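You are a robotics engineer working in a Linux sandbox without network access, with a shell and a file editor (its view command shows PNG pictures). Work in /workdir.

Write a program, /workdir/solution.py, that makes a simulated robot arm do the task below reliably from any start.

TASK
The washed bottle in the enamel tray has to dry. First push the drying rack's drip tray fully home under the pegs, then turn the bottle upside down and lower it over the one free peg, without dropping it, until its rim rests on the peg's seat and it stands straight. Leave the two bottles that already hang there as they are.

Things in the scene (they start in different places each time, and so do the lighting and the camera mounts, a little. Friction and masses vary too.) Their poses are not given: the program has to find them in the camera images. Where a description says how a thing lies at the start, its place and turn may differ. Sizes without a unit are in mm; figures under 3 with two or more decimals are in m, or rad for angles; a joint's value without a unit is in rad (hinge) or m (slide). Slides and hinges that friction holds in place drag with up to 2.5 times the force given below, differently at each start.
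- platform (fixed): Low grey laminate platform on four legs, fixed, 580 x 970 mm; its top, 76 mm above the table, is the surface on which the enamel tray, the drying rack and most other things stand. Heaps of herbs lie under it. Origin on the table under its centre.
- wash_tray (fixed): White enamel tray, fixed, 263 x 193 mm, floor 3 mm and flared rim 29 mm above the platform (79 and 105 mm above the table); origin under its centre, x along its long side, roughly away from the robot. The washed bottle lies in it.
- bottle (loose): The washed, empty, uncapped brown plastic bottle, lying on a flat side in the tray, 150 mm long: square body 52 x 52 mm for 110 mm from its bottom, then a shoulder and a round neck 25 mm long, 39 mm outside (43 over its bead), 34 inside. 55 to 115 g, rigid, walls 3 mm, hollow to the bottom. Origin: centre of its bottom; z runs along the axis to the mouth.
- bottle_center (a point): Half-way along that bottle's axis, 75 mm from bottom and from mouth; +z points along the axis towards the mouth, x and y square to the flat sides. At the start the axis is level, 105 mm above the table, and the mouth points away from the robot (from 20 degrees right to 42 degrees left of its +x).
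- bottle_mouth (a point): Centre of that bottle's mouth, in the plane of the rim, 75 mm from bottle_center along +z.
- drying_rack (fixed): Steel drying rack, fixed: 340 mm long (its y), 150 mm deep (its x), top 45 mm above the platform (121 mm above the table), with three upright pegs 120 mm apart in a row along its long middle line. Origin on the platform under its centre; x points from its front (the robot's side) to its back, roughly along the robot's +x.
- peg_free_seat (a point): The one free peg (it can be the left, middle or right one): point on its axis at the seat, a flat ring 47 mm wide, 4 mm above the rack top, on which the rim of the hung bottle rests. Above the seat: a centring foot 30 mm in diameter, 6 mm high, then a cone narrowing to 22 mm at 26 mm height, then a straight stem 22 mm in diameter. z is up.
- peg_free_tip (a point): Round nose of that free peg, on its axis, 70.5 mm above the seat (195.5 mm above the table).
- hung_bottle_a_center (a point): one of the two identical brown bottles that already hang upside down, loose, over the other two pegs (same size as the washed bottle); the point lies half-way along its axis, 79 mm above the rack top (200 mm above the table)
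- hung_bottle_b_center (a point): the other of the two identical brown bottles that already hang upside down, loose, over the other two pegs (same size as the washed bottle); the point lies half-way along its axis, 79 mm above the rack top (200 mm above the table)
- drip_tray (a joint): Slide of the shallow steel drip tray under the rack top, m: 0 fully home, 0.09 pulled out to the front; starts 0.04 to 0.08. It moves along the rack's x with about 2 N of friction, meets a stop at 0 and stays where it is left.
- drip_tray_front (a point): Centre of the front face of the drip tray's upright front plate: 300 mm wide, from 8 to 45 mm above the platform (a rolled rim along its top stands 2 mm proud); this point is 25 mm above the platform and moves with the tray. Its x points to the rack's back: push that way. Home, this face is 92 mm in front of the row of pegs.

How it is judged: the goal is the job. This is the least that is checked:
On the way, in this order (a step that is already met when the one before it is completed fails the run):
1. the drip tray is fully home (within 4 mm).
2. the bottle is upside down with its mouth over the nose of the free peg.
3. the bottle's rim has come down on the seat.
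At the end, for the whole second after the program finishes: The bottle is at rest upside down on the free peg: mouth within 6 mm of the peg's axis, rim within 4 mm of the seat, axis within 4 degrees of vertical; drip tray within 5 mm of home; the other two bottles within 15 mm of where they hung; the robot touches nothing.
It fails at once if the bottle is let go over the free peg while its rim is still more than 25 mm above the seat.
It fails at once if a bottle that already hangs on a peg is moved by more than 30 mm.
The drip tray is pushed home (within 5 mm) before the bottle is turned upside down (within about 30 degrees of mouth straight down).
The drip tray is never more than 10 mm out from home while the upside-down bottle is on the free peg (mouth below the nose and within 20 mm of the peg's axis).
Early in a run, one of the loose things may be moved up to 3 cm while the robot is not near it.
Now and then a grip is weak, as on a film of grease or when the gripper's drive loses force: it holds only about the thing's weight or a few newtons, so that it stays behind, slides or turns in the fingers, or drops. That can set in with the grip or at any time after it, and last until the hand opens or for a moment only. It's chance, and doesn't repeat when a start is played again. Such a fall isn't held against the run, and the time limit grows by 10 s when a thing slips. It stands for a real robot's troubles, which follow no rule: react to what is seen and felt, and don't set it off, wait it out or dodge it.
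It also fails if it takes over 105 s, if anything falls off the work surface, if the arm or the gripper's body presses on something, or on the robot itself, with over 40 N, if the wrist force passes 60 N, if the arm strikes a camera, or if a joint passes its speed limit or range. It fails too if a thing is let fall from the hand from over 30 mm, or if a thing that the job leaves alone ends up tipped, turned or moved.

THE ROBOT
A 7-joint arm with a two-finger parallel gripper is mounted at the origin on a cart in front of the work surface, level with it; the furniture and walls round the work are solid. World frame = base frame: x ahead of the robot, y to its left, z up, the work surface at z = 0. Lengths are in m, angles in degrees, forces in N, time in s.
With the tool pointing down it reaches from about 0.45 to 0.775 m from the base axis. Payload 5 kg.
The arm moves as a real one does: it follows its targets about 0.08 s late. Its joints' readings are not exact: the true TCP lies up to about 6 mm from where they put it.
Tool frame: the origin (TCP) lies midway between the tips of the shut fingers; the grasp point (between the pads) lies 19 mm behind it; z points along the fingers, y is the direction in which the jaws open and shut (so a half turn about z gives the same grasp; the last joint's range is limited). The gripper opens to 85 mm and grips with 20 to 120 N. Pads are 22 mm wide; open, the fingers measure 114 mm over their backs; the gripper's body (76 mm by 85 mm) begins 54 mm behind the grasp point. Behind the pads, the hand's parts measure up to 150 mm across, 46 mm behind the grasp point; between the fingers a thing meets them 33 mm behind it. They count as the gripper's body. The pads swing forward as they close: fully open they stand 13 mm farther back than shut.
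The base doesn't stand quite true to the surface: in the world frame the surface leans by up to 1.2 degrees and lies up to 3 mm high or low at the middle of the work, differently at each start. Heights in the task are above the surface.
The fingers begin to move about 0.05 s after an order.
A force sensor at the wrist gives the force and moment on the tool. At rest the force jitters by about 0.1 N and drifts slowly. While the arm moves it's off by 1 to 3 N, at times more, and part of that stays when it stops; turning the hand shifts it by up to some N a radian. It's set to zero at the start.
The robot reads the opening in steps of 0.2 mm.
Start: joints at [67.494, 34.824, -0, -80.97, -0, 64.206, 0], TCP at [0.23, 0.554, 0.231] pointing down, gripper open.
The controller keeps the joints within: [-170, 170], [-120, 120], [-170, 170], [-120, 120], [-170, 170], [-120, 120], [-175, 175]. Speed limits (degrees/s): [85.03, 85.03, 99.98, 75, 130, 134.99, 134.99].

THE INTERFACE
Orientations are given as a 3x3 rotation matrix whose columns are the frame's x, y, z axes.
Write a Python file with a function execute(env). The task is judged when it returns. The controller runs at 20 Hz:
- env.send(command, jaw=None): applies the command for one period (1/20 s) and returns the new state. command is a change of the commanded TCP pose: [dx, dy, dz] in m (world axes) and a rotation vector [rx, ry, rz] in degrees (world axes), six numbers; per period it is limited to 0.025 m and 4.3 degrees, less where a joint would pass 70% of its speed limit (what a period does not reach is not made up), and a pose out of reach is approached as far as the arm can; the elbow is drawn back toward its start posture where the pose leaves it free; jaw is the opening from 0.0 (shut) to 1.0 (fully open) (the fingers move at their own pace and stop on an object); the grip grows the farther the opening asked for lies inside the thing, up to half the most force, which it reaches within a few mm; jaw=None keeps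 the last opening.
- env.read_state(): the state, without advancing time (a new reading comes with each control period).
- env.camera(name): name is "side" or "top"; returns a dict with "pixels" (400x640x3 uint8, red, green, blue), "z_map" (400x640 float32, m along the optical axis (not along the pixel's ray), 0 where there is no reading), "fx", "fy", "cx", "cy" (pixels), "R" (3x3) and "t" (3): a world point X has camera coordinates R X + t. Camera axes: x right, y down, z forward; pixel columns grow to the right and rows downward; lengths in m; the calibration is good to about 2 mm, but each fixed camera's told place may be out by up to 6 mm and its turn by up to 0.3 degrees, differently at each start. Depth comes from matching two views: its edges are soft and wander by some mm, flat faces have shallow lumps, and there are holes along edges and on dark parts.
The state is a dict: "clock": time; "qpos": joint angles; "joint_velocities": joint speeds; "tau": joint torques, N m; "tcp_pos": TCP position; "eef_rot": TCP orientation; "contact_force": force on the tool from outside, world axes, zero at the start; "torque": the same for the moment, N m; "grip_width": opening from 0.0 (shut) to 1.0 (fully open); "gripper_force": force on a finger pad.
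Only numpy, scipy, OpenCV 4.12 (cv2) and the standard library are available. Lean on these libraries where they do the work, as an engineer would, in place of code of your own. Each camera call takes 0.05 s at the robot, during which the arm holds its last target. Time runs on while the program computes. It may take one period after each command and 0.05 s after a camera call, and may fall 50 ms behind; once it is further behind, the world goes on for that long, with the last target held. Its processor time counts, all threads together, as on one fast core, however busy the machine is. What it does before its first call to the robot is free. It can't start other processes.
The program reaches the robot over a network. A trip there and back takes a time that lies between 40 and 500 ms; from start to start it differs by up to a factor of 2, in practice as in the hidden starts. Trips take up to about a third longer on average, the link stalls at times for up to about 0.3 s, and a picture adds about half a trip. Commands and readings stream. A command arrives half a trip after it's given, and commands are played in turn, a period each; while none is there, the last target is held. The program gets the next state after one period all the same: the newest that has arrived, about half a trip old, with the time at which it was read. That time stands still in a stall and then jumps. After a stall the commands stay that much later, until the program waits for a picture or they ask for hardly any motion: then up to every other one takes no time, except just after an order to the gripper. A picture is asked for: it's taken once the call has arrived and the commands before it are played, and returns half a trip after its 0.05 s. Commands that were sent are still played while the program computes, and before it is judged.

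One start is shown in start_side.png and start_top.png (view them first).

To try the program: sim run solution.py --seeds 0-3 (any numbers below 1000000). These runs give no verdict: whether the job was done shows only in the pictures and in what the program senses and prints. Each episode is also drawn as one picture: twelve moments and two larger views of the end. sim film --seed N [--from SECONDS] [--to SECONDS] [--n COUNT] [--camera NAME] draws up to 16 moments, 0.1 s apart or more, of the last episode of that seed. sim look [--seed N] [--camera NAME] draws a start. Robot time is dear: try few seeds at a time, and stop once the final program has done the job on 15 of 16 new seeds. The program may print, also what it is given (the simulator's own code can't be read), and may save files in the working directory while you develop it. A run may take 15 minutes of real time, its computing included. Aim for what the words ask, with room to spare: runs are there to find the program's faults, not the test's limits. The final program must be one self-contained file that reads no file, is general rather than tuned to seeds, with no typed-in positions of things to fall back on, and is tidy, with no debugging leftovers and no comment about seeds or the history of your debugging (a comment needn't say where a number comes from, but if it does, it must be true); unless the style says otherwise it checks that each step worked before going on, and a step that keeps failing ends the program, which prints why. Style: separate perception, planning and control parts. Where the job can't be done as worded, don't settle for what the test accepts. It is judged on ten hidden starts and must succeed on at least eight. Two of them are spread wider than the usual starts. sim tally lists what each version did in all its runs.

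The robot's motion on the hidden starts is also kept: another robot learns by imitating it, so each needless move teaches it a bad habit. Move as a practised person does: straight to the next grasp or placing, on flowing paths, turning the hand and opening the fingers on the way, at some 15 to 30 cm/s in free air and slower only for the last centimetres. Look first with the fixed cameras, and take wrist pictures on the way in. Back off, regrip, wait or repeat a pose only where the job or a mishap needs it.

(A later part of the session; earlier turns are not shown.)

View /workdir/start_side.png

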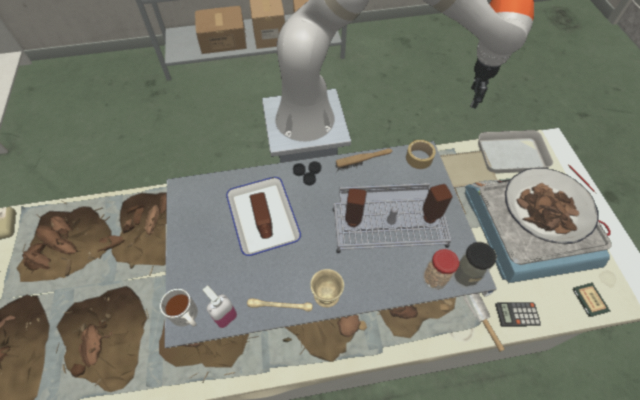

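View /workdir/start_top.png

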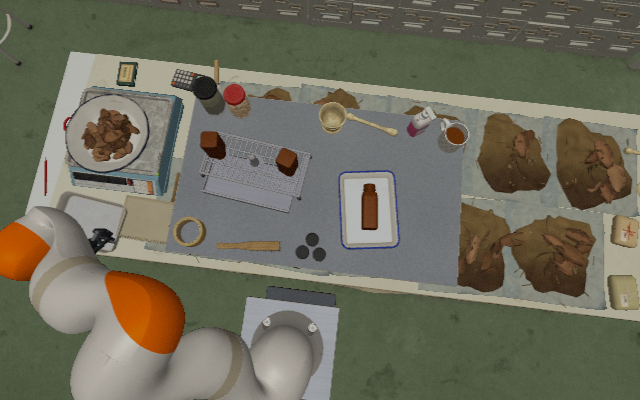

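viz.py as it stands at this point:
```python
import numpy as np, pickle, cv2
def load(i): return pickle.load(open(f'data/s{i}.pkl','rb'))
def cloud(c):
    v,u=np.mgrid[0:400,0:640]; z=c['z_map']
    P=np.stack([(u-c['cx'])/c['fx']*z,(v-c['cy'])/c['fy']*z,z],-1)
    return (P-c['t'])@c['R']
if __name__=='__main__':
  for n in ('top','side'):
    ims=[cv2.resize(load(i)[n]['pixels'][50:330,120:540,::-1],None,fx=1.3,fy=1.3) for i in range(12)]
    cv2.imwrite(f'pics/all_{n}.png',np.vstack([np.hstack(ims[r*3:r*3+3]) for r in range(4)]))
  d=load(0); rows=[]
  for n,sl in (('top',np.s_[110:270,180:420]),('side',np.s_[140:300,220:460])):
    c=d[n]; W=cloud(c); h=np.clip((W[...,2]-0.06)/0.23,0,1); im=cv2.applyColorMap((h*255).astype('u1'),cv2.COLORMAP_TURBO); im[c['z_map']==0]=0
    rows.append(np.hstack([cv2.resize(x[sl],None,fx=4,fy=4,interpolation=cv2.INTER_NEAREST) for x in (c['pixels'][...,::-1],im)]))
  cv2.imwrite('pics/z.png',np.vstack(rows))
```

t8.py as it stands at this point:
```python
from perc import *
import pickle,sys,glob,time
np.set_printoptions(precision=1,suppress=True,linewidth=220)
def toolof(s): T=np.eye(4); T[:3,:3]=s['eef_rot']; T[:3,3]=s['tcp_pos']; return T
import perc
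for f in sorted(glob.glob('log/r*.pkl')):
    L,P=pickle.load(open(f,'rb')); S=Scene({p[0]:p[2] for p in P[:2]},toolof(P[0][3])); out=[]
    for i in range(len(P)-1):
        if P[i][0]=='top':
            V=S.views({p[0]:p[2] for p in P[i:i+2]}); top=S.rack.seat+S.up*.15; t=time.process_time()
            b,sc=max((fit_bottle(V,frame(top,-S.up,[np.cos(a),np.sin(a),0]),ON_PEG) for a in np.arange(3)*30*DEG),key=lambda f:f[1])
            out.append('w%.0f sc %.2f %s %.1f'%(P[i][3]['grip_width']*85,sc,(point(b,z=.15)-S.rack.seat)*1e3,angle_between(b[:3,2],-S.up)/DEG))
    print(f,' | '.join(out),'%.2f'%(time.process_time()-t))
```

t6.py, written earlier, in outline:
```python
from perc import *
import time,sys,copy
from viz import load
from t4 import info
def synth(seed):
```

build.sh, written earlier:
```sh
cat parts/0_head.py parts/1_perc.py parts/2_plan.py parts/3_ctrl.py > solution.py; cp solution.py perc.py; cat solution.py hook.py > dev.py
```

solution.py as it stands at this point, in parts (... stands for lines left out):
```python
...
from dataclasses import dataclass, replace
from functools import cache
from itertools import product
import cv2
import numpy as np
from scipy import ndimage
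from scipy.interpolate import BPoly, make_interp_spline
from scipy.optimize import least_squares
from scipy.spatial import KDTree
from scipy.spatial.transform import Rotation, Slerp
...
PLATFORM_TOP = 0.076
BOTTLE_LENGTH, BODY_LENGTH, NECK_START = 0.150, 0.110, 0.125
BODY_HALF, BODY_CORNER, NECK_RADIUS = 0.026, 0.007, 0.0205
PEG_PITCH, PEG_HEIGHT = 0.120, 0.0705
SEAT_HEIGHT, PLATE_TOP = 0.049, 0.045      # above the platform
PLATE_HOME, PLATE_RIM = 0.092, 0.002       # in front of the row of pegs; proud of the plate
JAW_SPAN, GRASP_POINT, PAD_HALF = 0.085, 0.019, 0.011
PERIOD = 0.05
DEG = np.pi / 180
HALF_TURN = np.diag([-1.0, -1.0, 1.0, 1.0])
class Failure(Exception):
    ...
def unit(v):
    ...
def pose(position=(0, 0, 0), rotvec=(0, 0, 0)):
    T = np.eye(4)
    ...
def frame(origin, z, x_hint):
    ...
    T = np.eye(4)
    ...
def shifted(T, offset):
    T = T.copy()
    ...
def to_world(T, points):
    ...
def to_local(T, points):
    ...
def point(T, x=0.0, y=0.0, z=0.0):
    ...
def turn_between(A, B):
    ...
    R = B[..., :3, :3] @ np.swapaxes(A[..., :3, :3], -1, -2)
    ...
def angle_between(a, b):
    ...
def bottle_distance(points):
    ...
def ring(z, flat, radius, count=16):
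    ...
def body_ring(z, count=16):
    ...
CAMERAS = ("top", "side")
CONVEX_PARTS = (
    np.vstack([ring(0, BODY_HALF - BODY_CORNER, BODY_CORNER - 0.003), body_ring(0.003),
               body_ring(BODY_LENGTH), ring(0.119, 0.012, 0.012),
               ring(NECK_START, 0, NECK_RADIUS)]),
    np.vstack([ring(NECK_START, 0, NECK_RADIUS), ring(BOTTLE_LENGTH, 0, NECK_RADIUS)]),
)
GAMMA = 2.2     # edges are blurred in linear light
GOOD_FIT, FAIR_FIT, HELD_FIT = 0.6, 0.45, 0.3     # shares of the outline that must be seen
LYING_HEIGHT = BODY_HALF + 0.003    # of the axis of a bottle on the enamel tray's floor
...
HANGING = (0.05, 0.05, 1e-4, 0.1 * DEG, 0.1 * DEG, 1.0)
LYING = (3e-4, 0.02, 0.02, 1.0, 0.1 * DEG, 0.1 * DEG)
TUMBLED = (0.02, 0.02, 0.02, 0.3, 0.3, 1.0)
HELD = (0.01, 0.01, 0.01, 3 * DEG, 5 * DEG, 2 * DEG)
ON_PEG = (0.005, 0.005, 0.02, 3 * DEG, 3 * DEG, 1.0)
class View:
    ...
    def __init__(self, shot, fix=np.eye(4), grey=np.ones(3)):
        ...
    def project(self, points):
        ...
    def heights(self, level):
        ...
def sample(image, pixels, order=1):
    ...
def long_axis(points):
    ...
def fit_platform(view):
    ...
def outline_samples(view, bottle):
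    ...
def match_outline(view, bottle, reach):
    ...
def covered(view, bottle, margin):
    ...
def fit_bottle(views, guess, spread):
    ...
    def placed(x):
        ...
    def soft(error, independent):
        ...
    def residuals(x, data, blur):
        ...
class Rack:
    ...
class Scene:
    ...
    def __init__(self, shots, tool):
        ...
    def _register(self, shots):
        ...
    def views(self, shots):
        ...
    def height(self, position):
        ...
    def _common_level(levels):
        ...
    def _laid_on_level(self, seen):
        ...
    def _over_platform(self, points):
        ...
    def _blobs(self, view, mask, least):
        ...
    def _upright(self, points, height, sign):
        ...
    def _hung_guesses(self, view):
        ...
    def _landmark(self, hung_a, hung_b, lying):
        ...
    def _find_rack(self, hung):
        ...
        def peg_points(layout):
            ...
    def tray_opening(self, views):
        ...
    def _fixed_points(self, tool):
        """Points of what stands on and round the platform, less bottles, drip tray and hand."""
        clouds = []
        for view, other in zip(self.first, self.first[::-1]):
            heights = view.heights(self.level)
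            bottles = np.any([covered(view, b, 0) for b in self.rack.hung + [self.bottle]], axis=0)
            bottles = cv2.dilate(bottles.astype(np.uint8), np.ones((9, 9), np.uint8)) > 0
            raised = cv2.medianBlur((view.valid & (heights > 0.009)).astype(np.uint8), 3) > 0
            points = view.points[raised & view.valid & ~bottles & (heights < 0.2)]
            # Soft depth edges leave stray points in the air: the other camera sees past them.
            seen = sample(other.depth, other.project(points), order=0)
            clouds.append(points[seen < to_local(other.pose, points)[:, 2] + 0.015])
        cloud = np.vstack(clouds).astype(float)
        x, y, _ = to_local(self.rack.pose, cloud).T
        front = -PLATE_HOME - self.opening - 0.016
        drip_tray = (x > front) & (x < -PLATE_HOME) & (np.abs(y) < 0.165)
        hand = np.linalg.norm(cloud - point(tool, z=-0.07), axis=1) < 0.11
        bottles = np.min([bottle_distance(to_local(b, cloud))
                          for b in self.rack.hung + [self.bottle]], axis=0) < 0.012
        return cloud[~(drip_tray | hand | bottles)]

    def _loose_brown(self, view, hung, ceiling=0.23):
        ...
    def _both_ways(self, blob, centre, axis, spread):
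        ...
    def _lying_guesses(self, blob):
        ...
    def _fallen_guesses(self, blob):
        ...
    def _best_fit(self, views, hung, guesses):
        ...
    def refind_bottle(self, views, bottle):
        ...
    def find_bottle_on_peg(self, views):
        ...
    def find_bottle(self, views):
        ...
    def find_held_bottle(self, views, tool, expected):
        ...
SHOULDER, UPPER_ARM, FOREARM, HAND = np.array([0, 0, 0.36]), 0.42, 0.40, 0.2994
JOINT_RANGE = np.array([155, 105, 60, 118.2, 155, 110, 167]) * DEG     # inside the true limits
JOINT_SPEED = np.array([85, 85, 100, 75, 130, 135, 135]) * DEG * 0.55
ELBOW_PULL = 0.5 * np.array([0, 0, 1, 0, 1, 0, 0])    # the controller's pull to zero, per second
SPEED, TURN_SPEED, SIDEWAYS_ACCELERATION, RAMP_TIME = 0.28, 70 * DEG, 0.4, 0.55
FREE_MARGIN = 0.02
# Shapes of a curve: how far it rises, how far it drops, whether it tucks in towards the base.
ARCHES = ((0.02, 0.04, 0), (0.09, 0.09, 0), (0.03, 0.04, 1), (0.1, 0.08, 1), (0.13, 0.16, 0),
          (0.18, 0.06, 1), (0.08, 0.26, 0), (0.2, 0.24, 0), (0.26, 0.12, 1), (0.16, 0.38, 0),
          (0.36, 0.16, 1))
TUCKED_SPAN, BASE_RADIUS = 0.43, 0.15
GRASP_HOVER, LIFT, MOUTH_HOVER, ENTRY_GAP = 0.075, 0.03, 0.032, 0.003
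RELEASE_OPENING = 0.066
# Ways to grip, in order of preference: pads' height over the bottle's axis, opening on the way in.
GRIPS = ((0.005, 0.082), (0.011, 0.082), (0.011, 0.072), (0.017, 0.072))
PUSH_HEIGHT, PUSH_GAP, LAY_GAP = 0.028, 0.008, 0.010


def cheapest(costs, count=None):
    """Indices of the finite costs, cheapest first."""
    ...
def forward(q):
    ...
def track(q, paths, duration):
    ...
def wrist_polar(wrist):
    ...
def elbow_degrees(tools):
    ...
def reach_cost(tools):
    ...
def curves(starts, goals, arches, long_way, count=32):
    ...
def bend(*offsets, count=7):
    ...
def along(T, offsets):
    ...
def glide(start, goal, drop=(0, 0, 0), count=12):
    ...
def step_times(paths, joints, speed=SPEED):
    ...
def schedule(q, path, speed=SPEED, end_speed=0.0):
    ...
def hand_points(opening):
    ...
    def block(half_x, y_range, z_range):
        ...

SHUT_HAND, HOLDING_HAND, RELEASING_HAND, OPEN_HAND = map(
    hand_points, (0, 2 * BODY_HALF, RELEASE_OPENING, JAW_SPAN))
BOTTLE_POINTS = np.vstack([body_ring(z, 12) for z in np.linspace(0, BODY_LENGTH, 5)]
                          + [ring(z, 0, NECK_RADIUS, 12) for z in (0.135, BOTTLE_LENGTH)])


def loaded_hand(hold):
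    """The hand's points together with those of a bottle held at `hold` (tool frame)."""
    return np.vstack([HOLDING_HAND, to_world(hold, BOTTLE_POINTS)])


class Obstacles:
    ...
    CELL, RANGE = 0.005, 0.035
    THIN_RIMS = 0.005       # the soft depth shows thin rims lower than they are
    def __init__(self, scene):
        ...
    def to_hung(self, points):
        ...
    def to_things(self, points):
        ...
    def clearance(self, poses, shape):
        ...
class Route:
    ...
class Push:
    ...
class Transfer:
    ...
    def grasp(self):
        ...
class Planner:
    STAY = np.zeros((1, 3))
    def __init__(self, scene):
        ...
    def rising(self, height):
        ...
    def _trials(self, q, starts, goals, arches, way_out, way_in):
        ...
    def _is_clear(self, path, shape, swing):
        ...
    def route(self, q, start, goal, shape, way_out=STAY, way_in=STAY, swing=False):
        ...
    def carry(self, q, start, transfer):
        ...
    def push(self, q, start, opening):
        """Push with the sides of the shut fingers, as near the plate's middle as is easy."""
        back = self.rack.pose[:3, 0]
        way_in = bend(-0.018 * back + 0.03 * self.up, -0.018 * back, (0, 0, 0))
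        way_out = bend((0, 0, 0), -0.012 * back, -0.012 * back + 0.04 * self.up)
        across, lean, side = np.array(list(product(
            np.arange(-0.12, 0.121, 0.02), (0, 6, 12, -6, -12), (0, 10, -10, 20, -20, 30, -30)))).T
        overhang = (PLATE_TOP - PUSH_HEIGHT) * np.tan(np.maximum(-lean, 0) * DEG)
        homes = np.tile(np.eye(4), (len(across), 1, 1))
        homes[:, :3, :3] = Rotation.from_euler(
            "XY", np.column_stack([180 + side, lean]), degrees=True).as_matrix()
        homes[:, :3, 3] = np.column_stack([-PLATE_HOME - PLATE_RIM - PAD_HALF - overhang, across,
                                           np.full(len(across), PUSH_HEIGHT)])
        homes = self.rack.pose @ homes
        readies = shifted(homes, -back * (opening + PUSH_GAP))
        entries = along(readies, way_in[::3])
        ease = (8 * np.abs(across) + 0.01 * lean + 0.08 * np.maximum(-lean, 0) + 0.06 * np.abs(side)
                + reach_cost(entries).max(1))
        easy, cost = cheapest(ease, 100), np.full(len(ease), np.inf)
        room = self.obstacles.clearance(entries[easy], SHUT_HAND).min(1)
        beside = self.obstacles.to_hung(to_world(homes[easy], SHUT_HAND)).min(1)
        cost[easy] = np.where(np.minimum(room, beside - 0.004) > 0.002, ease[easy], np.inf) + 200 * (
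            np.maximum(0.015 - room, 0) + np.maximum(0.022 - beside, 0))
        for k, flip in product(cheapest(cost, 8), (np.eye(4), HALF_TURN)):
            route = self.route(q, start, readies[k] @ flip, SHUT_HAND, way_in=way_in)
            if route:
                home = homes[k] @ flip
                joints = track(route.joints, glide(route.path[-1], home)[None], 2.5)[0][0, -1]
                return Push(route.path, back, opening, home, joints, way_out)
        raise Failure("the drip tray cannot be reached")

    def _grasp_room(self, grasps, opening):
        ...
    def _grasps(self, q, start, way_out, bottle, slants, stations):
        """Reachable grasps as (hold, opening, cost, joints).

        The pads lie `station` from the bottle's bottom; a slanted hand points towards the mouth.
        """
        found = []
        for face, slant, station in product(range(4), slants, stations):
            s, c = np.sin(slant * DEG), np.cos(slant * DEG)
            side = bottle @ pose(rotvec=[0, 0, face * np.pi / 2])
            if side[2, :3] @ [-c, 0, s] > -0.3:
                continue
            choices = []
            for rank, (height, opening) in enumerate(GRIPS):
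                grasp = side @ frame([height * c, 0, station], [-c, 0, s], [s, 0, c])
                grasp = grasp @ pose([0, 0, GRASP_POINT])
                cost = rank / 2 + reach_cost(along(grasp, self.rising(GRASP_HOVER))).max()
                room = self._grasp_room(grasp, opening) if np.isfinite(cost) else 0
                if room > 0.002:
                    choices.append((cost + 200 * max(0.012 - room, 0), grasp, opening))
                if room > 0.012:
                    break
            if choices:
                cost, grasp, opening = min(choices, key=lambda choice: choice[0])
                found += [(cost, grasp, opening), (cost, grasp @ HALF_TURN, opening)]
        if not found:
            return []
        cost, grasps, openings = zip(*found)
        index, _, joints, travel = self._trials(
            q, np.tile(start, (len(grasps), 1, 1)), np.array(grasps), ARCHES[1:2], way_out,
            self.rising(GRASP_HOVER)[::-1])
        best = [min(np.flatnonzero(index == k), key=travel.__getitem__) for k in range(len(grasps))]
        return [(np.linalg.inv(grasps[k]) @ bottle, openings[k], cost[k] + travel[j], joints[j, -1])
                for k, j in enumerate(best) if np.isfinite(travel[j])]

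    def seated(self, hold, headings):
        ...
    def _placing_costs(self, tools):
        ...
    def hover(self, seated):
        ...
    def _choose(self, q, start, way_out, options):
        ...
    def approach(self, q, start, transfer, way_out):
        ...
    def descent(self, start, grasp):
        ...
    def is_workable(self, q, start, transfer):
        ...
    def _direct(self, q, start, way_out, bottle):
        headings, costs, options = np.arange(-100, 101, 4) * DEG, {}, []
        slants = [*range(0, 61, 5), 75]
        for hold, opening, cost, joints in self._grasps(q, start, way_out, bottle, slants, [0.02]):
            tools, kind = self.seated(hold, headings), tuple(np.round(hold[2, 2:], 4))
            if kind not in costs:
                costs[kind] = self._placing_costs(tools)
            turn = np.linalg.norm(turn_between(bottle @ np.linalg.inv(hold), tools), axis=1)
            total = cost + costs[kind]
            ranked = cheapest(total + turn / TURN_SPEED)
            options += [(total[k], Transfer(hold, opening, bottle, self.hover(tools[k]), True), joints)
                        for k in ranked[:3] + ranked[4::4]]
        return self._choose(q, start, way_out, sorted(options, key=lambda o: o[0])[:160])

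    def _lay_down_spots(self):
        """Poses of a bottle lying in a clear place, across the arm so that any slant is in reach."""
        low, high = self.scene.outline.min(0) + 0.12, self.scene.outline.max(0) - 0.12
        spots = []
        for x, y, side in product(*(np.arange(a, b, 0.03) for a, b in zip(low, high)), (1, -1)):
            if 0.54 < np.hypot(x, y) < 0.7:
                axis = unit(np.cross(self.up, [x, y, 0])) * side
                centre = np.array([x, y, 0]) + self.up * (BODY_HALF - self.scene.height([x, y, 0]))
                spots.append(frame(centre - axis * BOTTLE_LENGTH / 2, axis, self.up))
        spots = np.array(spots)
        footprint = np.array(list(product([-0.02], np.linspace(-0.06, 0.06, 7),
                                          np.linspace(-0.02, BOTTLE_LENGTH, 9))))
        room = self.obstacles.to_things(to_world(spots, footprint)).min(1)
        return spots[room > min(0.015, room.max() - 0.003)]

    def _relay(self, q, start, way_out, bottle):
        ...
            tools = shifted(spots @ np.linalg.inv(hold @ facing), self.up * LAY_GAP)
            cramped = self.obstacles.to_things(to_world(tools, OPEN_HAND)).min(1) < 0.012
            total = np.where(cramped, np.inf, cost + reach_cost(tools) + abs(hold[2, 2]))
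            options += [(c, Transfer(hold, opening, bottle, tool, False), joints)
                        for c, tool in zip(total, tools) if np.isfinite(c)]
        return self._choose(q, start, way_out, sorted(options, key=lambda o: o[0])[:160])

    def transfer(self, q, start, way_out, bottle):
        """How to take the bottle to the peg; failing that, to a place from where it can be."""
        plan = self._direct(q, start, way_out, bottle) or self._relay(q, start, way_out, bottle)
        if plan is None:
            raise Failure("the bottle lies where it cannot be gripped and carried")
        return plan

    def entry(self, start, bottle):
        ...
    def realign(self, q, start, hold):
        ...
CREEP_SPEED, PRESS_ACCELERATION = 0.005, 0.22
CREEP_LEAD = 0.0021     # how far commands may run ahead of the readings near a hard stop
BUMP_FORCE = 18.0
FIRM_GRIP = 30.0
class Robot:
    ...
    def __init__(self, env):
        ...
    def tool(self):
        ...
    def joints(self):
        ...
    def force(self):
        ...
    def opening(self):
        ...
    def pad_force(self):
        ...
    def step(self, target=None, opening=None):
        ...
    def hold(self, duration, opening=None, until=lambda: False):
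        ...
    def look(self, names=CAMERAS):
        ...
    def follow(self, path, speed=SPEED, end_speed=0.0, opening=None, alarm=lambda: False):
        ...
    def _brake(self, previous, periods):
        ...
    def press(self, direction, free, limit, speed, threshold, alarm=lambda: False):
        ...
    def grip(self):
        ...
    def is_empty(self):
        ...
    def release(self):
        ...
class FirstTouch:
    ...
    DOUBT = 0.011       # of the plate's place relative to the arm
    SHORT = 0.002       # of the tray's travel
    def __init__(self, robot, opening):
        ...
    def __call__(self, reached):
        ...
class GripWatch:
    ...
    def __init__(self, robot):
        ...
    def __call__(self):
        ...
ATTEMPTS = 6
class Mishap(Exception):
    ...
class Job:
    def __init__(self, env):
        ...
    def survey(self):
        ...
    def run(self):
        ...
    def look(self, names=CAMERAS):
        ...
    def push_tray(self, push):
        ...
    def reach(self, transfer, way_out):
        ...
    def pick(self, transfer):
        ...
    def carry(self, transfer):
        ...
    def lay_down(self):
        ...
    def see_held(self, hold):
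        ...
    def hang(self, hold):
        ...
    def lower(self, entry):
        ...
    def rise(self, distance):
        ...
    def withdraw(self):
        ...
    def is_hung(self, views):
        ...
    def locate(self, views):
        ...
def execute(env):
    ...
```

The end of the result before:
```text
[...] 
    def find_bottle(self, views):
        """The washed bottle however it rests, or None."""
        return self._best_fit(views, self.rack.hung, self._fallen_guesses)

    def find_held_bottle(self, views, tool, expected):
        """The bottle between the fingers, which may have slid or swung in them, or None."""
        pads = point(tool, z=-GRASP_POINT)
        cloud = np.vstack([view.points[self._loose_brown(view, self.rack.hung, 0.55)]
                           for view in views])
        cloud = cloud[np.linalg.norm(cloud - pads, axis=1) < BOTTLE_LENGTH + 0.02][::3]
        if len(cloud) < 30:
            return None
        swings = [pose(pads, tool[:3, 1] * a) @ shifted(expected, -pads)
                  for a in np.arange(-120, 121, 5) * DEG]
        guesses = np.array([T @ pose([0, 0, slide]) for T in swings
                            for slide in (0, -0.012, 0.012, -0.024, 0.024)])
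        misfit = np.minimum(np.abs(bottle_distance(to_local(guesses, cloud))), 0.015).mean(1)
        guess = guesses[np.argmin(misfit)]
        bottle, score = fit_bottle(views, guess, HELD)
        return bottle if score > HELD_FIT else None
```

```bash
cd /workdir && cat > t8.py <<'EOF'
from perc import *
import time,sys
from viz import load
np.set_printoptions(precision=2,suppress=True,linewidth=220)
for i in map(int,sys.argv[1:]):
    d=load(i); S=Scene({n:d[n] for n in CAMERAS},frame(d['state']['tcp_pos'],[0,0,-1],[1,0,0])); P=Planner(S)
    q=d['state']['qpos']*DEG; T=np.eye(4); T[:3]=forward(q[None])[0][0]
    pu=P.push(q,T,S.opening)
    sp=P._lay_down_spots(); print('start',i,'seat',S.rack.seat,'rack',S.rack.pose[:3,3],len(sp),'spots')
    for b in sp[::max(1,len(sp)//23)|1]:
        t=time.process_time(); tr=P._direct(pu.joints,pu.home,pu.way_out,b)
        c=point(b,z=.075); print('   ',c[:2],'r %.2f'%np.hypot(*c[:2]),'dir %+.0f'%np.sign(b[1,2]),'OK sl %.0f'%(np.arcsin(tr.hold[2,2])/DEG) if tr else '--','%.1f'%(time.process_time()-t))
EOF
for i in 0 1 2 3; do OMP_NUM_THREADS=1 python3 t8.py $i > log/sp$i.txt & done; wait; cat log/sp?.txt
```

```text
start 0 seat [0.53 0.05 0.13] rack [0.56 0.17 0.08] 2 spots
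    [ 0.6  -0.11] r 0.61 dir +1 OK sl 55 0.2
    [ 0.63 -0.14] r 0.65 dir -1 OK sl 0 0.2
start 1 seat [0.6  0.21 0.12] rack [0.6  0.21 0.07] 7 spots
    [ 0.42 -0.41] r 0.58 dir +1 OK sl 50 0.2
    [ 0.48 -0.41] r 0.63 dir +1 OK sl 50 0.3
    [ 0.51 -0.41] r 0.65 dir +1 OK sl 50 0.2
    [ 0.54 -0.41] r 0.67 dir +1 OK sl 50 0.2
    [ 0.54 -0.41] r 0.67 dir -1 OK sl 50 0.6
    [ 0.57 -0.41] r 0.70 dir +1 OK sl 50 0.2
    [ 0.57 -0.41] r 0.70 dir -1 OK sl 50 0.5
start 2 seat [0.61 0.24 0.13] rack [0.61 0.24 0.08] 6 spots
    [ 0.54 -0.08] r 0.55 dir -1 OK sl 20 0.1
    [ 0.54 -0.05] r 0.54 dir +1 OK sl 55 1.1
    [ 0.54 -0.05] r 0.54 dir -1 OK sl 10 0.1
    [ 0.57 -0.05] r 0.57 dir +1 OK sl 60 0.8
    [ 0.6  -0.08] r 0.61 dir -1 OK sl 15 0.1
    [ 0.6  -0.05] r 0.60 dir +1 OK sl 50 0.7
start 3 seat [0.62 0.21 0.12] rack [0.62 0.09 0.08] 288 spots
    [ 0.38 -0.41] r 0.56 dir +1 OK sl -0 0.2
    [ 0.44 -0.38] r 0.58 dir -1 OK sl 45 1.1
    [ 0.47 -0.29] r 0.55 dir +1 OK sl 5 0.2
    [ 0.5  -0.35] r 0.61 dir -1 -- 0.0
    [0.5  0.25] r 0.56 dir +1 -- 0.0
    [ 0.53 -0.32] r 0.62 dir -1 OK sl 25 0.7
    [ 0.53 -0.11] r 0.54 dir +1 OK sl 25 1.2
    [0.53 0.25] r 0.59 dir -1 OK sl 50 0.2
    [ 0.56 -0.29] r 0.63 dir +1 -- 0.0
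    [ 0.56 -0.11] r 0.57 dir -1 -- 0.0
    [0.56 0.1 ] r 0.57 dir +1 -- 0.0
    [0.56 0.28] r 0.63 dir -1 OK sl 45 0.5
    [ 0.59 -0.2 ] r 0.63 dir +1 OK sl 5 0.3
    [ 0.59 -0.02] r 0.59 dir -1 -- 0.0
    [0.59 0.19] r 0.62 dir +1 -- 0.0
    [ 0.62 -0.26] r 0.67 dir -1 OK sl 25 0.3
    [ 0.62 -0.05] r 0.62 dir +1 -- 1.1
    [0.62 0.13] r 0.63 dir -1 -- 0.0
    [ 0.65 -0.23] r 0.69 dir +1 OK sl 10 0.1
    [ 0.65 -0.05] r 0.65 dir -1 -- 0.0
    [0.65 0.16] r 0.67 dir +1 -- 0.0
    [ 0.68 -0.08] r 0.69 dir -1 -- 0.0
    [0.68 0.13] r 0.69 dir +1 -- 0.0
```

```bash
cd /workdir && python3 - <<'EOF'
p='parts/2_plan.py'; s=open(p).read()
a=s.index("    def _lay_down_spots"); b=s.index("    def transfer(self")
s=s[:a]+'''    def _lay_down_spots(self, bottle):
        """Poses of the bottle lying in a clear place; near, roomy and easily reached ones first."""
        low, high = self.scene.outline.min(0) + 0.12, self.scene.outline.max(0) - 0.12
        spots = []
        for x, y in product(*(np.arange(a, b, 0.03) for a, b in zip(low, high))):
            if 0.46 < np.hypot(x, y) < 0.7:
                centre = np.array([x, y, 0]) + self.up * (BODY_HALF - self.scene.height([x, y, 0]))
                spots.append(frame(centre, np.cross(self.up, [y, -x, 0]), self.up))
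        turns = np.array([pose(rotvec=[a * DEG, 0, 0]) for a in range(-90, 91, 30)])
        spots = (np.array(spots)[:, None] @ turns).reshape(-1, 4, 4)
        spots = spots @ pose([0, 0, -BOTTLE_LENGTH / 2])
        spots = spots[self.obstacles.to_things(to_world(spots, BOTTLE_POINTS)).min(1) > 0.012]
        cost = 3 * np.linalg.norm(spots[:, :3, 3] - bottle[:3, 3], axis=1)
        for slant in (0, 25, 50):
            grasps = spots @ grasp_pose(slant, GRASP_STATION, GRIPS[0][0])
            room = self.obstacles.to_things(to_world(grasps, OPEN_HAND)).min(1)
            cost += np.minimum(reach_cost(grasps) + 100 * np.maximum(0.02 - room, 0), 2)
        return spots[np.argsort(cost)]

    def _relay(self, q, start, way_out, bottle):
        """A transfer to a place from where the bottle can be taken straight to the peg."""
        grasps = self._grasps(q, start, way_out, bottle, (-40, -20, 0, 20), (0.03, 0.06, 0.09))
        for spot in self._lay_down_spots(bottle)[:24]:
            options = []
            for hold, opening, cost, joints in grasps:
                facing = pose(rotvec=[0, 0, np.arctan2(-hold[2, 1], -hold[2, 0])])
                tool = shifted(spot @ np.linalg.inv(hold @ facing), self.up * LAY_GAP)
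                total = cost + reach_cost(tool) + abs(hold[2, 2])
                room = self.obstacles.to_things(to_world(tool, OPEN_HAND)).min()
                if np.isfinite(total) and room > 0.012:
                    options.append((total, Transfer(hold, opening, bottle, tool, False), joints))
            plan = self._choose(q, start, way_out, options)
            if plan and self._direct(q, start, way_out, spot):
                return plan
        return None

'''+s[b:]
s=s.replace('''        """Reachable grasps as (hold, opening, cost, joints).

        The pads lie `station` from the bottle's bottom; a slanted hand points towards the mouth.
        """
''','''        """Reachable grasps as (hold, opening, cost, joints)."""
''')
s=s.replace('''            s, c = np.sin(slant * DEG), np.cos(slant * DEG)
            side = bottle @ pose(rotvec=[0, 0, face * np.pi / 2])
            if side[2, :3] @ [-c, 0, s] > -0.3:
''','''            side = bottle @ pose(rotvec=[0, 0, face * np.pi / 2])
            if (side @ grasp_pose(slant, station, 0))[2, 2] > -0.3:
''')
s=s.replace('''                grasp = side @ frame([height * c, 0, station], [-c, 0, s], [s, 0, c])
                grasp = grasp @ pose([0, 0, GRASP_POINT])
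''','''                grasp = side @ grasp_pose(slant, station, height)
''')
s=s.replace('''def loaded_hand(hold):''','''@cache
def grasp_pose(slant, station, height):
    """Tool pose in the bottle's frame: the pads lie `station` from its bottom and `height` off
    its axis; the hand comes from +x, slanted by `slant` degrees to point towards the mouth."""
    s, c = np.sin(slant * DEG), np.cos(slant * DEG)
    return frame([height * c, 0, station], [-c, 0, s], [s, 0, c]) @ pose([0, 0, GRASP_POINT])


def loaded_hand(hold):''')
s=s.replace("RELEASE_OPENING = 0.066\n","GRASP_STATION, RELEASE_OPENING = 0.02, 0.066\n")
s=s.replace('''        slants = [*range(0, 61, 5), 75]
        for hold, opening, cost, joints in self._grasps(q, start, way_out, bottle, slants, [0.02]):
''','''        grasps = self._grasps(q, start, way_out, bottle, [*range(0, 61, 5), 75], [GRASP_STATION])
        for hold, opening, cost, joints in grasps:
''')
s=s.replace('''            options += [(total[k], Transfer(hold, opening, bottle, self.hover(tools[k]), True), joints)
                        for k in ranked[:3] + ranked[4::4]]
''','''            for k in ranked[:3] + ranked[4::4]:
                transfer = Transfer(hold, opening, bottle, self.hover(tools[k]), True)
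                options.append((total[k], transfer, joints))
''')
s=s.replace('''        cost[easy] = np.where(np.minimum(room, beside - 0.004) > 0.002, ease[easy], np.inf) + 200 * (
            np.maximum(0.015 - room, 0) + np.maximum(0.022 - beside, 0))
''','''        tight = 200 * (np.maximum(0.015 - room, 0) + np.maximum(0.022 - beside, 0))
        cost[easy] = np.where((room > 0.002) & (beside > 0.006), ease[easy] + tight, np.inf)
''')
open(p,'w').write(s)
EOF
sh build.sh; awk 'length>100{print FILENAME": "FNR}' solution.py
cat > t8.py <<'EOF'
from perc import *
import time,sys
from viz import load
np.set_printoptions(precision=2,suppress=True,linewidth=220)
for i in map(int,sys.argv[1:]):
    d=load(i); S=Scene({n:d[n] for n in CAMERAS},frame(d['state']['tcp_pos'],[0,0,-1],[1,0,0])); P=Planner(S)
    q0=d['state']['qpos']*DEG; T=np.eye(4); T[:3]=forward(q0[None])[0][0]
    pu=P.push(q0,T,S.opening); tr0=P.transfer(pu.joints,pu.home,pu.way_out,S.bottle)
    ap=P.approach(pu.joints,pu.home,tr0,pu.way_out); r=np.random.default_rng(i); n=0; sp=P._lay_down_spots(S.bottle)
    print('start',i,len(sp),'spots; first',point(sp[0],z=.075),sp[0][:3,2])
    while n<10:
        p=np.array([r.uniform(.33,.74),r.uniform(-.45,.1),0]); a=r.uniform(-np.pi,np.pi); p=p+S.up*(BODY_HALF-S.height(p)); ax=unit(np.cross(S.up,[np.cos(a),np.sin(a),0]))
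        b=frame(p-ax*.075,ax,S.up)
        if P.obstacles.to_things(to_world(b,BOTTLE_POINTS)).min()<0.004: continue
        n+=1; q,st=ap.joints,ap.path[-1]; out='   %s hd %4.0f:'%(p[:2],np.arctan2(ax[1],ax[0])/DEG)
        for k in range(4):
            t=time.process_time()
            try: tr=P.transfer(q,st,P.lift_off,b)
            except Failure as e: out+=' FAIL %.1f'%(time.process_time()-t); break
            out+=' %s %.1fs'%('peg' if tr.to_peg else 'relay',time.process_time()-t)
            if tr.to_peg: break
            a_=P.approach(q,st,tr,P.lift_off); q=track(a_.joints,P.descent(a_.path[-1],tr.grasp)[None],1.)[0][0,-1]; c=P.carry(q,tr.grasp,tr)
            if c is None: out+=' NOCARRY'; break
            st=shifted(tr.goal,S.up*.065); q=track(c.joints,glide(tr.goal,st)[None],1.)[0][0,-1]
            b=shifted(tr.goal@tr.hold,-S.up*LAY_GAP+[*r.normal(0,.003,2),0]); out+=' ->%s'%point(b,z=.075)[:2]
        print(out)
EOF
for i in 0 1 2 3; do OMP_NUM_THREADS=1 python3 t8.py $i $((i+4)) $((i+8)) > log/sp$i.txt 2>&1 & done; wait; cat log/sp?.txt
```

```text
start 0 101 spots; first [ 0.6  -0.08  0.1 ] [0.6  0.8  0.01]
   [0.4  0.02] hd  105: peg 0.2s
   [ 0.63 -0.16] hd   22: peg 0.2s
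   [ 0.66 -0.32] hd  -71: peg 0.1s
   [ 0.5  -0.05] hd  166: peg 0.1s
   [0.71 0.08] hd  -85: peg 0.2s
   [0.68 0.09] hd -105: peg 0.1s
   [ 0.67 -0.19] hd   -6: peg 0.1s
   [ 0.64 -0.17] hd -116: peg 0.1s
   [ 0.67 -0.22] hd -151: peg 0.1s
   [ 0.46 -0.3 ] hd -139: peg 0.2s
start 4 100 spots; first [ 0.65 -0.19  0.1 ] [ 0.69 -0.73 -0.01]
   [ 0.36 -0.12] hd   46: relay 0.3s ->[ 0.65 -0.19] peg 0.2s
   [ 0.69 -0.15] hd -125: peg 0.3s
   [ 0.42 -0.16] hd  141: peg 0.2s
   [ 0.53 -0.33] hd  159: peg 0.1s
   [ 0.48 -0.36] hd  -10: peg 0.1s
   [ 0.62 -0.16] hd  164: peg 0.1s
   [ 0.37 -0.1 ] hd   43: relay 0.3s ->[ 0.65 -0.2 ] peg 0.2s
   [ 0.59 -0.14] hd  132: peg 0.1s
   [ 0.46 -0.03] hd   94: peg 0.2s
   [ 0.48 -0.1 ] hd -173: peg 0.2s
start 8 47 spots; first [ 0.44 -0.41  0.1 ] [ 0.96  0.29 -0.01]
   [0.46 0.09] hd   25: relay 0.3s ->[ 0.5  -0.03] peg 0.2s
   [ 0.45 -0.44] hd  -25: peg 0.1s
   [ 0.52 -0.12] hd  -10: peg 0.1s
   [ 0.69 -0.42] hd -106: relay 0.4s ->[ 0.44 -0.42] peg 0.2s
   [ 0.56 -0.06] hd   -3: peg 0.1s
   [ 0.53 -0.41] hd  168: peg 0.1s
   [ 0.41 -0.44] hd   95: peg 0.2s
   [ 0.37 -0.14] hd   49: relay 0.3s ->[ 0.39 -0.42] peg 0.2s
   [ 0.4  -0.44] hd  -62: peg 0.1s
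   [ 0.51 -0.44] hd  154: peg 0.1s
start 1 115 spots; first [ 0.57 -0.41  0.1 ] [ 0.41 -0.91 -0.01]
   [ 0.47 -0.02] hd   19: relay 0.3s ->[ 0.54 -0.41] peg 0.2s
   [ 0.5  -0.34] hd    4: peg 0.2s
   [ 0.52 -0.42] hd  141: relay 0.4s ->[ 0.59 -0.35] peg 0.2s
   [ 0.65 -0.33] hd -151: relay 0.6s ->[ 0.57 -0.4 ] peg 0.5s
   [ 0.62 -0.35] hd   53: peg 0.2s
   [ 0.62 -0.38] hd   45: peg 0.2s
   [ 0.38 -0.34] hd   12: peg 0.1s
   [ 0.54 -0.02] hd   16: peg 0.1s
   [ 0.45 -0.02] hd    0: relay 0.3s ->[ 0.41 -0.34] peg 0.2s
   [ 0.58 -0.43] hd  -23: peg 0.2s
start 5 271 spots; first [ 0.44 -0.14  0.1 ] [0.29 0.96 0.02]
   [ 0.68 -0.24] hd   87: peg 0.1s
   [ 0.61 -0.42] hd  110: relay 0.8s ->[ 0.66 -0.23] peg 0.2s
   [0.42 0.04] hd -136: peg 0.3s
   [ 0.54 -0.21] hd  -17: peg 0.2s
   [ 0.66 -0.32] hd   25: peg 0.2s
   [ 0.66 -0.17] hd   92: peg 0.2s
   [ 0.72 -0.23] hd -113: peg 0.1s
   [ 0.42 -0.1 ] hd  -51: relay 0.5s ->[ 0.44 -0.17] peg 0.2s
   [ 0.49 -0.15] hd   83: peg 1.1s
   [ 0.44 -0.21] hd  -69: peg 0.1s
start 9 268 spots; first [ 0.46 -0.14  0.1 ] [ 0.29  0.96 -0.01]
   [ 0.69 -0.29] hd  127: relay 0.4s ->[ 0.67 -0.19] peg 0.2s
   [ 0.45 -0.02] hd  -94: peg 0.2s
   [ 0.62 -0.14] hd -118: peg 0.6s
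   [ 0.41 -0.12] hd  124: peg 1.1s
   [ 0.44 -0.36] hd -174: peg 0.3s
   [ 0.58 -0.12] hd  139: peg 0.9s
   [ 0.46 -0.05] hd  -85: peg 0.2s
   [ 0.58 -0.13] hd -164: peg 0.6s
   [ 0.59 -0.17] hd  110: peg 0.2s
   [ 0.5  -0.09] hd   85: peg 1.1s
start 2 208 spots; first [ 0.45 -0.11  0.1 ] [0.23 0.97 0.02]
   [ 0.37 -0.12] hd  172: peg 0.7s
   [ 0.51 -0.08] hd   62: peg 0.3s
   [0.46 0.06] hd   80: peg 0.2s
   [ 0.54 -0.13] hd -140: peg 1.0s
   [ 0.47 -0.16] hd  -12: peg 0.1s
   [ 0.37 -0.43] hd  163: peg 0.2s
   [ 0.37 -0.2 ] hd   86: peg 0.3s
   [ 0.64 -0.14] hd  132: peg 0.1s
   [ 0.33 -0.29] hd  -86: relay 0.5s ->[ 0.45 -0.11] peg 0.7s
   [ 0.35 -0.24] hd   42: peg 0.2s
start 6 32 spots; first [ 0.48 -0.32  0.1 ] [ 0.9   0.44 -0.01]
   [ 0.68 -0.21] hd  136: peg 0.1s
   [ 0.69 -0.37] hd   68: relay 0.3s ->[ 0.66 -0.2 ] peg 0.2s
   [ 0.69 -0.41] hd -138: FAIL 0.0
   [ 0.43 -0.02] hd   67: peg 0.1s
   [ 0.68 -0.4 ] hd    9: peg 1.2s
   [ 0.69 -0.18] hd   81: peg 0.2s
   [ 0.67 -0.34] hd -107: peg 1.2s
   [ 0.63 -0.44] hd   48: peg 0.2s
   [ 0.39 -0.08] hd -147: peg 0.2s
   [ 0.68 -0.31] hd  146: relay 0.3s ->[ 0.65 -0.2 ] peg 0.2s
start 10 262 spots; first [ 0.51 -0.16  0.1 ] [0.3  0.95 0.01]
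   [ 0.39 -0.17] hd  -41: relay 0.3s ->[ 0.45 -0.13] peg 0.2s
   [ 0.47 -0.13] hd -179: peg 0.4s
   [ 0.45 -0.12] hd   30: peg 0.1s
   [ 0.49 -0.09] hd -148: relay 0.3s ->[ 0.57 -0.19] peg 0.1s
   [ 0.57 -0.25] hd  138: peg 0.1s
   [ 0.66 -0.2 ] hd  176: relay 0.4s ->[ 0.66 -0.13] peg 0.2s
   [ 0.67 -0.26] hd   97: peg 0.1s
   [ 0.45 -0.2 ] hd  153: peg 0.3s
   [ 0.61 -0.16] hd   77: peg 0.2s
   [ 0.54 -0.27] hd  -28: peg 0.2s
start 3 29 spots; first [ 0.53 -0.41  0.1 ] [0.93 0.38 0.02]
   [0.42 0.01] hd  147: peg 0.3s
   [ 0.48 -0.4 ] hd  -20: relay 0.4s ->[ 0.47 -0.41] peg 0.2s
   [ 0.51 -0.24] hd  164: peg 0.7s
   [ 0.36 -0.36] hd   95: peg 0.2s
   [ 0.48 -0.03] hd   88: peg 0.8s
   [ 0.62 -0.41] hd -138: peg 0.3s
   [ 0.62 -0.44] hd -158: relay 0.4s ->[ 0.56 -0.41] peg 0.2s
   [ 0.38 -0.11] hd -129: peg 0.2s
   [ 0.63 -0.45] hd   71: relay 1.2s ->[ 0.56 -0.41] peg 0.2s
   [ 0.58 -0.43] hd -149: peg 0.2s
start 7 54 spots; first [ 0.66 -0.17  0.1 ] [ 0.71 -0.7  -0.  ]
   [ 0.42 -0.29] hd -136: peg 0.2s
   [ 0.48 -0.45] hd -151: peg 0.2s
   [ 0.63 -0.4 ] hd  105: relay 0.4s ->[ 0.66 -0.17] peg 0.2s
   [ 0.66 -0.24] hd  -98: peg 0.2s
   [ 0.57 -0.12] hd  140: peg 0.1s
   [ 0.61 -0.37] hd   69: peg 0.2s
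   [ 0.7  -0.14] hd  -38: peg 0.2s
   [ 0.69 -0.26] hd  123: relay 0.3s ->[ 0.66 -0.17] peg 0.2s
   [0.39 0.06] hd  -88: peg 0.2s
   [ 0.57 -0.09] hd   20: peg 0.1s
start 11 181 spots; first [ 0.47 -0.02  0.1 ] [ 0.04  1.   -0.01]
   [ 0.65 -0.08] hd   94: peg 0.2s
   [ 0.66 -0.15] hd  -97: peg 0.1s
   [ 0.47 -0.12] hd   -5: peg 0.1s
   [0.4 0.1] hd   75: relay 0.9s ->[ 0.47 -0.02] relay 3.2s ->[ 0.5  -0.02] peg 1.1s
   [ 0.67 -0.19] hd  -44: peg 0.2s
   [0.53 0.02] hd  -12: FAIL 0.1
   [ 0.72 -0.26] hd   67: peg 0.7s
   [ 0.46 -0.04] hd  -76: peg 0.3s
   [ 0.68 -0.04] hd  106: relay 0.3s ->[ 0.65 -0.05] peg 0.2s
   [ 0.36 -0.11] hd   -7: relay 0.9s ->[ 0.46 -0.02] peg 1.0s
```

```bash
cd /workdir && python3 - <<'EOF'
p='parts/1_perc.py'; s=open(p).read()
s=s.replace('''        """Points of what stands on and round the platform, less bottles, drip tray and hand."""''','''        """Points of what is on and round the platform, less bottles and hand; drip tray at home."""''')
s=s.replace('''        return cloud[~(drip_tray | hand | bottles)]
''','''        plate = np.linspace([-PLATE_HOME, -0.15, PLATE_TOP], [-PLATE_HOME, 0.15, PLATE_TOP], 100)
        return np.vstack([cloud[~(drip_tray | hand | bottles)], to_world(self.rack.pose, plate)])
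''')
open(p,'w').write(s)
EOF
sh build.sh; awk 'length>100{print FILENAME": "FNR}' solution.py
for i in 0 1 2 3; do cp log/syn$i.txt log/old$i.txt 2>/dev/null; OMP_NUM_THREADS=1 python3 t6.py $((i*60)) $((i*60+60)) > log/syn$i.txt 2>&1 & done; wait; cat log/syn[0-3].txt | grep -c peg;  cat log/syn[0-3].txt | grep -E 'RELAY|FAIL|NOCARRY|Error|ok 0' | cut -c1-200; OMP_NUM_THREADS=1 python3 t4.py | grep -E '^[0-9]' | cut -c1-200
```

```text
229
2 rack 0.57 0.07  14 k  0 open 66 bottle 0.52 -0.29 -32 FAIL the bottle lies where it cannot be gripped and carried
11 rack 0.55 0.12   4 k  1 open 65 bottle 0.42 -0.20 -46 THEN 1 t0.3 pushroom 22 63 RELAY sl -0 hd -174 room -73 T 3.2 ok 1 rmin 0.45 | T 2.4 ok 1 minJ6 37 vmax 0.52 zmax 0.17 cl 33
13 rack 0.65 0.22  14 k  1 open 79 bottle 0.41 -0.17  22 THEN 1 t0.5 pushroom 14 24 RELAY sl -0 hd -174 room -73 T 2.7 ok 1 rmin 0.45 | T 3.0 ok 1 minJ6 36 vmax 0.37 zmax 0.17 cl 26
69 rack 0.61 0.13  16 k  0 open 67 bottle 0.49 -0.23  13 THEN 1 t0.5 pushroom 13 72 RELAY sl 0 hd -174 room -73 T 2.6 ok 1 rmin 0.51 | T 2.1 ok 1 minJ6 41 vmax 0.51 zmax 0.17 cl 33
85 rack 0.54 0.12  -2 k  0 open 61 bottle 0.57 -0.24 -26 THEN 1 t0.5 pushroom 25 27 RELAY sl -0 hd -174 room -73 T 3.1 ok 1 rmin 0.56 | T 2.7 ok 1 minJ6 48 vmax 0.38 zmax 0.17 cl 21
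113 rack 0.54 0.03 -16 k  0 open 68 bottle 0.49 -0.28   7 THEN 1 t1.3 pushroom 27 23 RELAY sl 20 hd -2 room -77 T 3.4 ok 1 rmin 0.53 | T 4.4 ok 1 minJ6 24 vmax 0.33 zmax 0.36 cl 25
142 rack 0.53 0.02   7 k  0 open 58 bottle 0.55 -0.30 -27 THEN 1 t0.8 pushroom 23 37 RELAY sl -0 hd -174 room -73 T 2.1 ok 1 rmin 0.59 | T 3.3 ok 1 minJ6 49 vmax 0.43 zmax 0.31 cl 23
168 rack 0.57 0.00  14 k  0 open 57 bottle 0.52 -0.39 -43 THEN 1 t0.5 pushroom 26 54 RELAY sl -0 hd -174 room -73 T 2.6 ok 1 rmin 0.61 | T 2.4 ok 1 minJ6 51 vmax 0.37 zmax 0.17 cl 30
170 rack 0.64 0.25  16 k -1 open 67 bottle 0.43 -0.16 -51 THEN 1 t0.4 pushroom 17 24 RELAY sl -0 hd -174 room -73 T 2.8 ok 1 rmin 0.47 | T 2.0 ok 1 minJ6 39 vmax 0.32 zmax 0.17 cl 35
189 rack 0.60 0.03  -2 k  0 open 56 bottle 0.42 -0.44 -31 THEN 1 t0.8 pushroom 16 63 RELAY sl -0 hd -174 room -73 T 3.0 ok 1 rmin 0.56 | T 2.2 ok 1 minJ6 46 vmax 0.29 zmax 0.17 cl 27
193 rack 0.60 0.06   9 k  0 open 71 bottle 0.40 -0.34   5 THEN 1 t0.4 pushroom 17 50 RELAY sl -0 hd -174 room -73 T 2.7 ok 1 rmin 0.50 | T 1.4 ok 1 minJ6 40 vmax 0.31 zmax 0.17 cl 33
0 t 0.35 0.04 0.05 0.22 seat [533.  53. 127.] open 56.8 h 28.3 pushat [[-105.   60.   28.]] [ -0.   1. -57.] peg slant 50 head -64 room 28 groom 12
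1 t 0.29 0.04 0.04 0.11 seat [604. 209. 123.] open 61.9 h 29.1 pushat [[-105.  -40.   28.]] [ -1.   0. -57.] peg slant 15 head -12 room 17 groom 17
2 t 0.28 0.05 0.04 0.22 seat [609. 239. 130.] open 49.9 h 28.7 pushat [[-105.   20.   28.]] [  0.   1. -57.] peg slant -0 head -16 room 25 groom 19
3 t 0.29 0.04 0.04 0.25 seat [617. 211. 125.] open 47.1 h 29.0 pushat [[-105.   20.   28.]] [  1.   0. -57.] peg slant -0 head -36 room 35 groom 19
4 t 0.29 0.04 0.04 0.16 seat [588.  19. 124.] open 66.5 h 29.0 pushat [[-105.    0.   28.]] [ -1.  -0. -57.] peg slant 25 head 84 room 35 groom 15
5 t 0.29 0.04 0.04 0.20 seat [623. 255. 130.] open 41.0 h 28.9 pushat [[-105.    0.   28.]] [ -0.   1. -57.] peg slant 0 head -56 room 35 groom 19
6 t 0.28 0.03 0.04 0.28 seat [591. 158. 126.] open 64.4 h 28.9 pushat [[-107.  100.   28.]] [ -7.   0. -57.] peg slant 5 head -64 room 35 groom 18
7 t 0.28 0.04 0.04 0.12 seat [572.  28. 126.] open 61.7 h 29.1 pushat [[-105.    0.   28.]] [ -1.  -9. -56.] peg slant 10 head 68 room 35 groom 17
8 t 0.28 0.04 0.04 0.11 seat [660.  51. 125.] open 66.2 h 28.9 pushat [[-105.    0.   28.]] [ -0.  -0. -57.] peg slant 15 head 84 room 35 groom 16
9 t 0.28 0.04 0.04 0.17 seat [574. 300. 122.] open 58.3 h 28.9 pushat [[-105.   20.   28.]] [ -1.  -0. -57.] peg slant -0 head -40 room 35 groom 19
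10 t 0.29 0.04 0.04 0.13 seat [580. 149. 128.] open 50.2 h 29.1 pushat [[-105.   40.   28.]] [ -1.   1. -57.] peg slant 15 head -28 room 20 groom 17
11 t 0.29 0.04 0.04 0.12 seat [558. 239. 122.] open 45.1 h 28.9 pushat [[-105.    0.   28.]] [  6.  -1. -57.] peg slant 5 head -24 room 22 groom 18
```

```bash
cd /workdir && grep '^2 ' log/old0.txt | cut -c1-200; cat > t9.py <<'EOF'
from t6 import *
S,desc=synth(2); P=Planner(S); pu=P.push(q,T,S.opening)
for sl in range(0,80,5):
    h=np.linalg.inv(grasp_pose(sl,.02,.005)); H=np.arange(-100,101,4); c=P._placing_costs(P.seated(h,H*DEG)); print(sl,H[np.isfinite(c)],c[np.isfinite(c)])
sp=P._lay_down_spots(S.bottle); print(len(sp))
for k,b in enumerate(sp[:80]):
    t=time.process_time(); tr=P._direct(pu.joints,pu.home,pu.way_out,b); print(k,point(b,z=.075)[:2],b[:2,2],tr and np.arcsin(tr.hold[2,2])/DEG,'%.1f'%(time.process_time()-t))
EOF
OMP_NUM_THREADS=1 python3 t9.py
```

```text
2 rack 0.57 0.07  14 k  0 open 66 bottle 0.52 -0.29 -32 THEN 1 t0.2 pushroom 21 25 RELAY sl 0 hd -174 room -73 T 2.3 ok 1 rmin 0.55 | T 2.3 ok 1 minJ6 45 vmax 0.46 zmax 0.17 cl 35
0 [] []
5 [] []
10 [] []
15 [] []
20 [] []
25 [] []
30 [] []
35 [-48 -44 -40 -36  48  52  56  60  64  68  72] [3.75 3.67 3.86 4.23 4.62 4.   3.85 3.85 3.79 3.22 3.68]
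40 [-100  -96  -92  -88  -84  -80  -76  -72  -68  -64  -60  -56  -52  -48  -44  -40  -36  -32   44   48   52   56   60   64   68   72   76   80   88   96  100] [2.9  2.9  3.12 3.12 3.12 3.12 3.12 3.12 3.12 3.09 2.84 2.32 1.96 1.57 1.76 2.05 2.13 2.71 4.13 3.01 2.05 2.05 2.03 1.85 1.75 2.64 3.03 3.44 3.64 3.95 3.94]
45 [-100  -96  -92  -88  -84  -80  -76  -72  -68  -64  -60  -56  -52  -48  -44  -40  -36  -32  -28  -24   40   44   48   52   56   60   64   68   72   76   80   84   88   92   96  100] [1.72 1.68 2.05 2.15 1.95 2.18 2.04 1.78 1.68 1.49 1.24 0.93 0.61 0.4  0.54 0.8  1.18 1.84 2.35 2.73 3.42 3.   2.19 1.52 0.92 0.77 0.6  0.77 1.14 1.45 2.16 2.44 2.43 3.01 2.87 2.86]
50 [-100  -96  -92  -88  -84  -80  -76  -72  -68  -64  -60  -56  -52  -48  -44  -40  -36  -32  -28  -24  -20  -16   32   36   40   44   48   52   56   60   64   68   72   76   80   84   88   92   96  100] [0.5  0.52 0.78 0.81 0.71 0.83 0.76 0.64 0.48 0.41 0.3  0.18 0.08 0.01 0.02 0.2  0.66 1.14 1.41 1.5  1.63 1.79 1.9  2.1  2.2  1.94 1.44 0.93 0.48 0.15 0.03 0.11 0.2  0.47 0.74 0.83 1.02 1.26 1.18 1.18]
55 [-100  -96  -92  -88  -84  -80  -76  -72  -68  -64  -60  -56  -52  -48  -44  -40  -36  -32  -28  -24  -20  -16  -12   -8   -4    0    4    8   12   16   20   24   28   32   36   40   44   48   52   56   60   64   68
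   72   76   80   84   88   92   96  100] [0.   0.01 0.05 0.05 0.03 0.05 0.04 0.02 0.   0.   0.   0.   0.   0.   0.   0.01 0.22 0.55 0.79 0.81 0.7  0.63 0.58 0.6  0.62 0.66 0.72 0.74 0.69 0.6  0.52 0.68 0.93 1.11 1.25 1.35 1.11 0.74 0.39 0.13 0.   0.   0.
 0.   0.01 0.04 0.05 0.12 0.18 0.16 0.16]
60 [-100  -96  -92  -88  -84  -80  -76  -72  -68  -64  -60  -56  -52  -48  -44  -40  -36  -32  -28  -24  -20  -16  -12   -8   -4    0    4    8   12   16   20   24   28   32   36   40   44   48   52   56   60   64   68
   72   76   80   84   88   92   96  100] [0.   0.   0.   0.   0.   0.   0.   0.   0.   0.   0.   0.   0.   0.   0.   0.   0.01 0.14 0.31 0.39 0.46 0.41 0.31 0.19 0.08 0.01 0.   0.   0.   0.   0.11 0.42 0.76 0.94 0.85 0.69 0.47 0.24 0.06 0.   0.   0.   0.
 0.   0.   0.   0.   0.   0.   0.   0.  ]
65 [-100  -96  -92  -88  -84  -80  -76  -72  -68  -64  -60  -56  -52  -48  -44  -40  -36  -32  -28  -24  -20  -16  -12   -8   -4    0    4    8   12   16   20   24   28   32   36   40   44   48   52   56   60   64   68
   72   76   80   84   88   92   96  100] [0.   0.   0.   0.   0.   0.   0.   0.   0.   0.   0.   0.   0.   0.   0.   0.   0.   0.   0.04 0.18 0.31 0.32 0.24 0.15 0.07 0.01 0.   0.   0.   0.   0.15 0.43 0.68 0.74 0.59 0.32 0.11 0.01 0.   0.   0.   0.   0.
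 0.   0.   0.   0.   0.   0.   0.   0.  ]
70 [-100  -96  -92  -88  -84  -80  -76  -72  -68  -64  -60  -56  -52  -48  -44  -40  -36  -32  -28  -24  -20  -16  -12   -8   -4    0    4    8   12   16   20   24   28   32   36   40   44   48   52   56   60   64   68
   72   76   80   84   88   92   96  100] [0.   0.   0.   0.   0.   0.   0.   0.   0.   0.   0.   0.   0.   0.   0.   0.   0.   0.   0.   0.05 0.15 0.2  0.16 0.1  0.04 0.   0.   0.   0.   0.01 0.17 0.39 0.53 0.5  0.32 0.12 0.01 0.   0.   0.   0.   0.   0.
 0.   0.   0.   0.   0.   0.   0.   0.  ]
75 [-100  -96  -92  -88  -84  -80  -76  -72  -68  -64  -60  -56  -52  -48  -44  -40  -36  -32  -28  -24  -20  -16  -12   -8   -4    0    4    8   12   16   20   24   28   32   36   40   44   48   52   56   60   64   68
   72   76   80   84   88   92   96  100] [0.   0.   0.   0.   0.   0.   0.   0.   0.   0.   0.   0.   0.   0.   0.   0.   0.   0.   0.   0.   0.03 0.09 0.09 0.06 0.02 0.   0.   0.   0.   0.03 0.16 0.31 0.35 0.26 0.11 0.01 0.   0.   0.   0.   0.   0.   0.
 0.   0.   0.   0.   0.   0.   0.   0.  ]
8
0 [ 0.53 -0.28] [ 0.88 -0.47] None 0.1
1 [ 0.5  -0.28] [ 0.87 -0.49] None 0.1
2 [ 0.65 -0.19] [ 0.69 -0.73] None 0.1
3 [ 0.38 -0.4 ] [ 0.96 -0.28] None 0.1
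4 [ 0.5  -0.28] [ 0.51 -0.86] None 0.1
5 [ 0.5  -0.31] [ 0.85 -0.53] None 0.1
6 [ 0.38 -0.4 ] [ 0.69 -0.73] None 0.0
7 [0.41 0.32] [0.38 0.92] None 0.0
```

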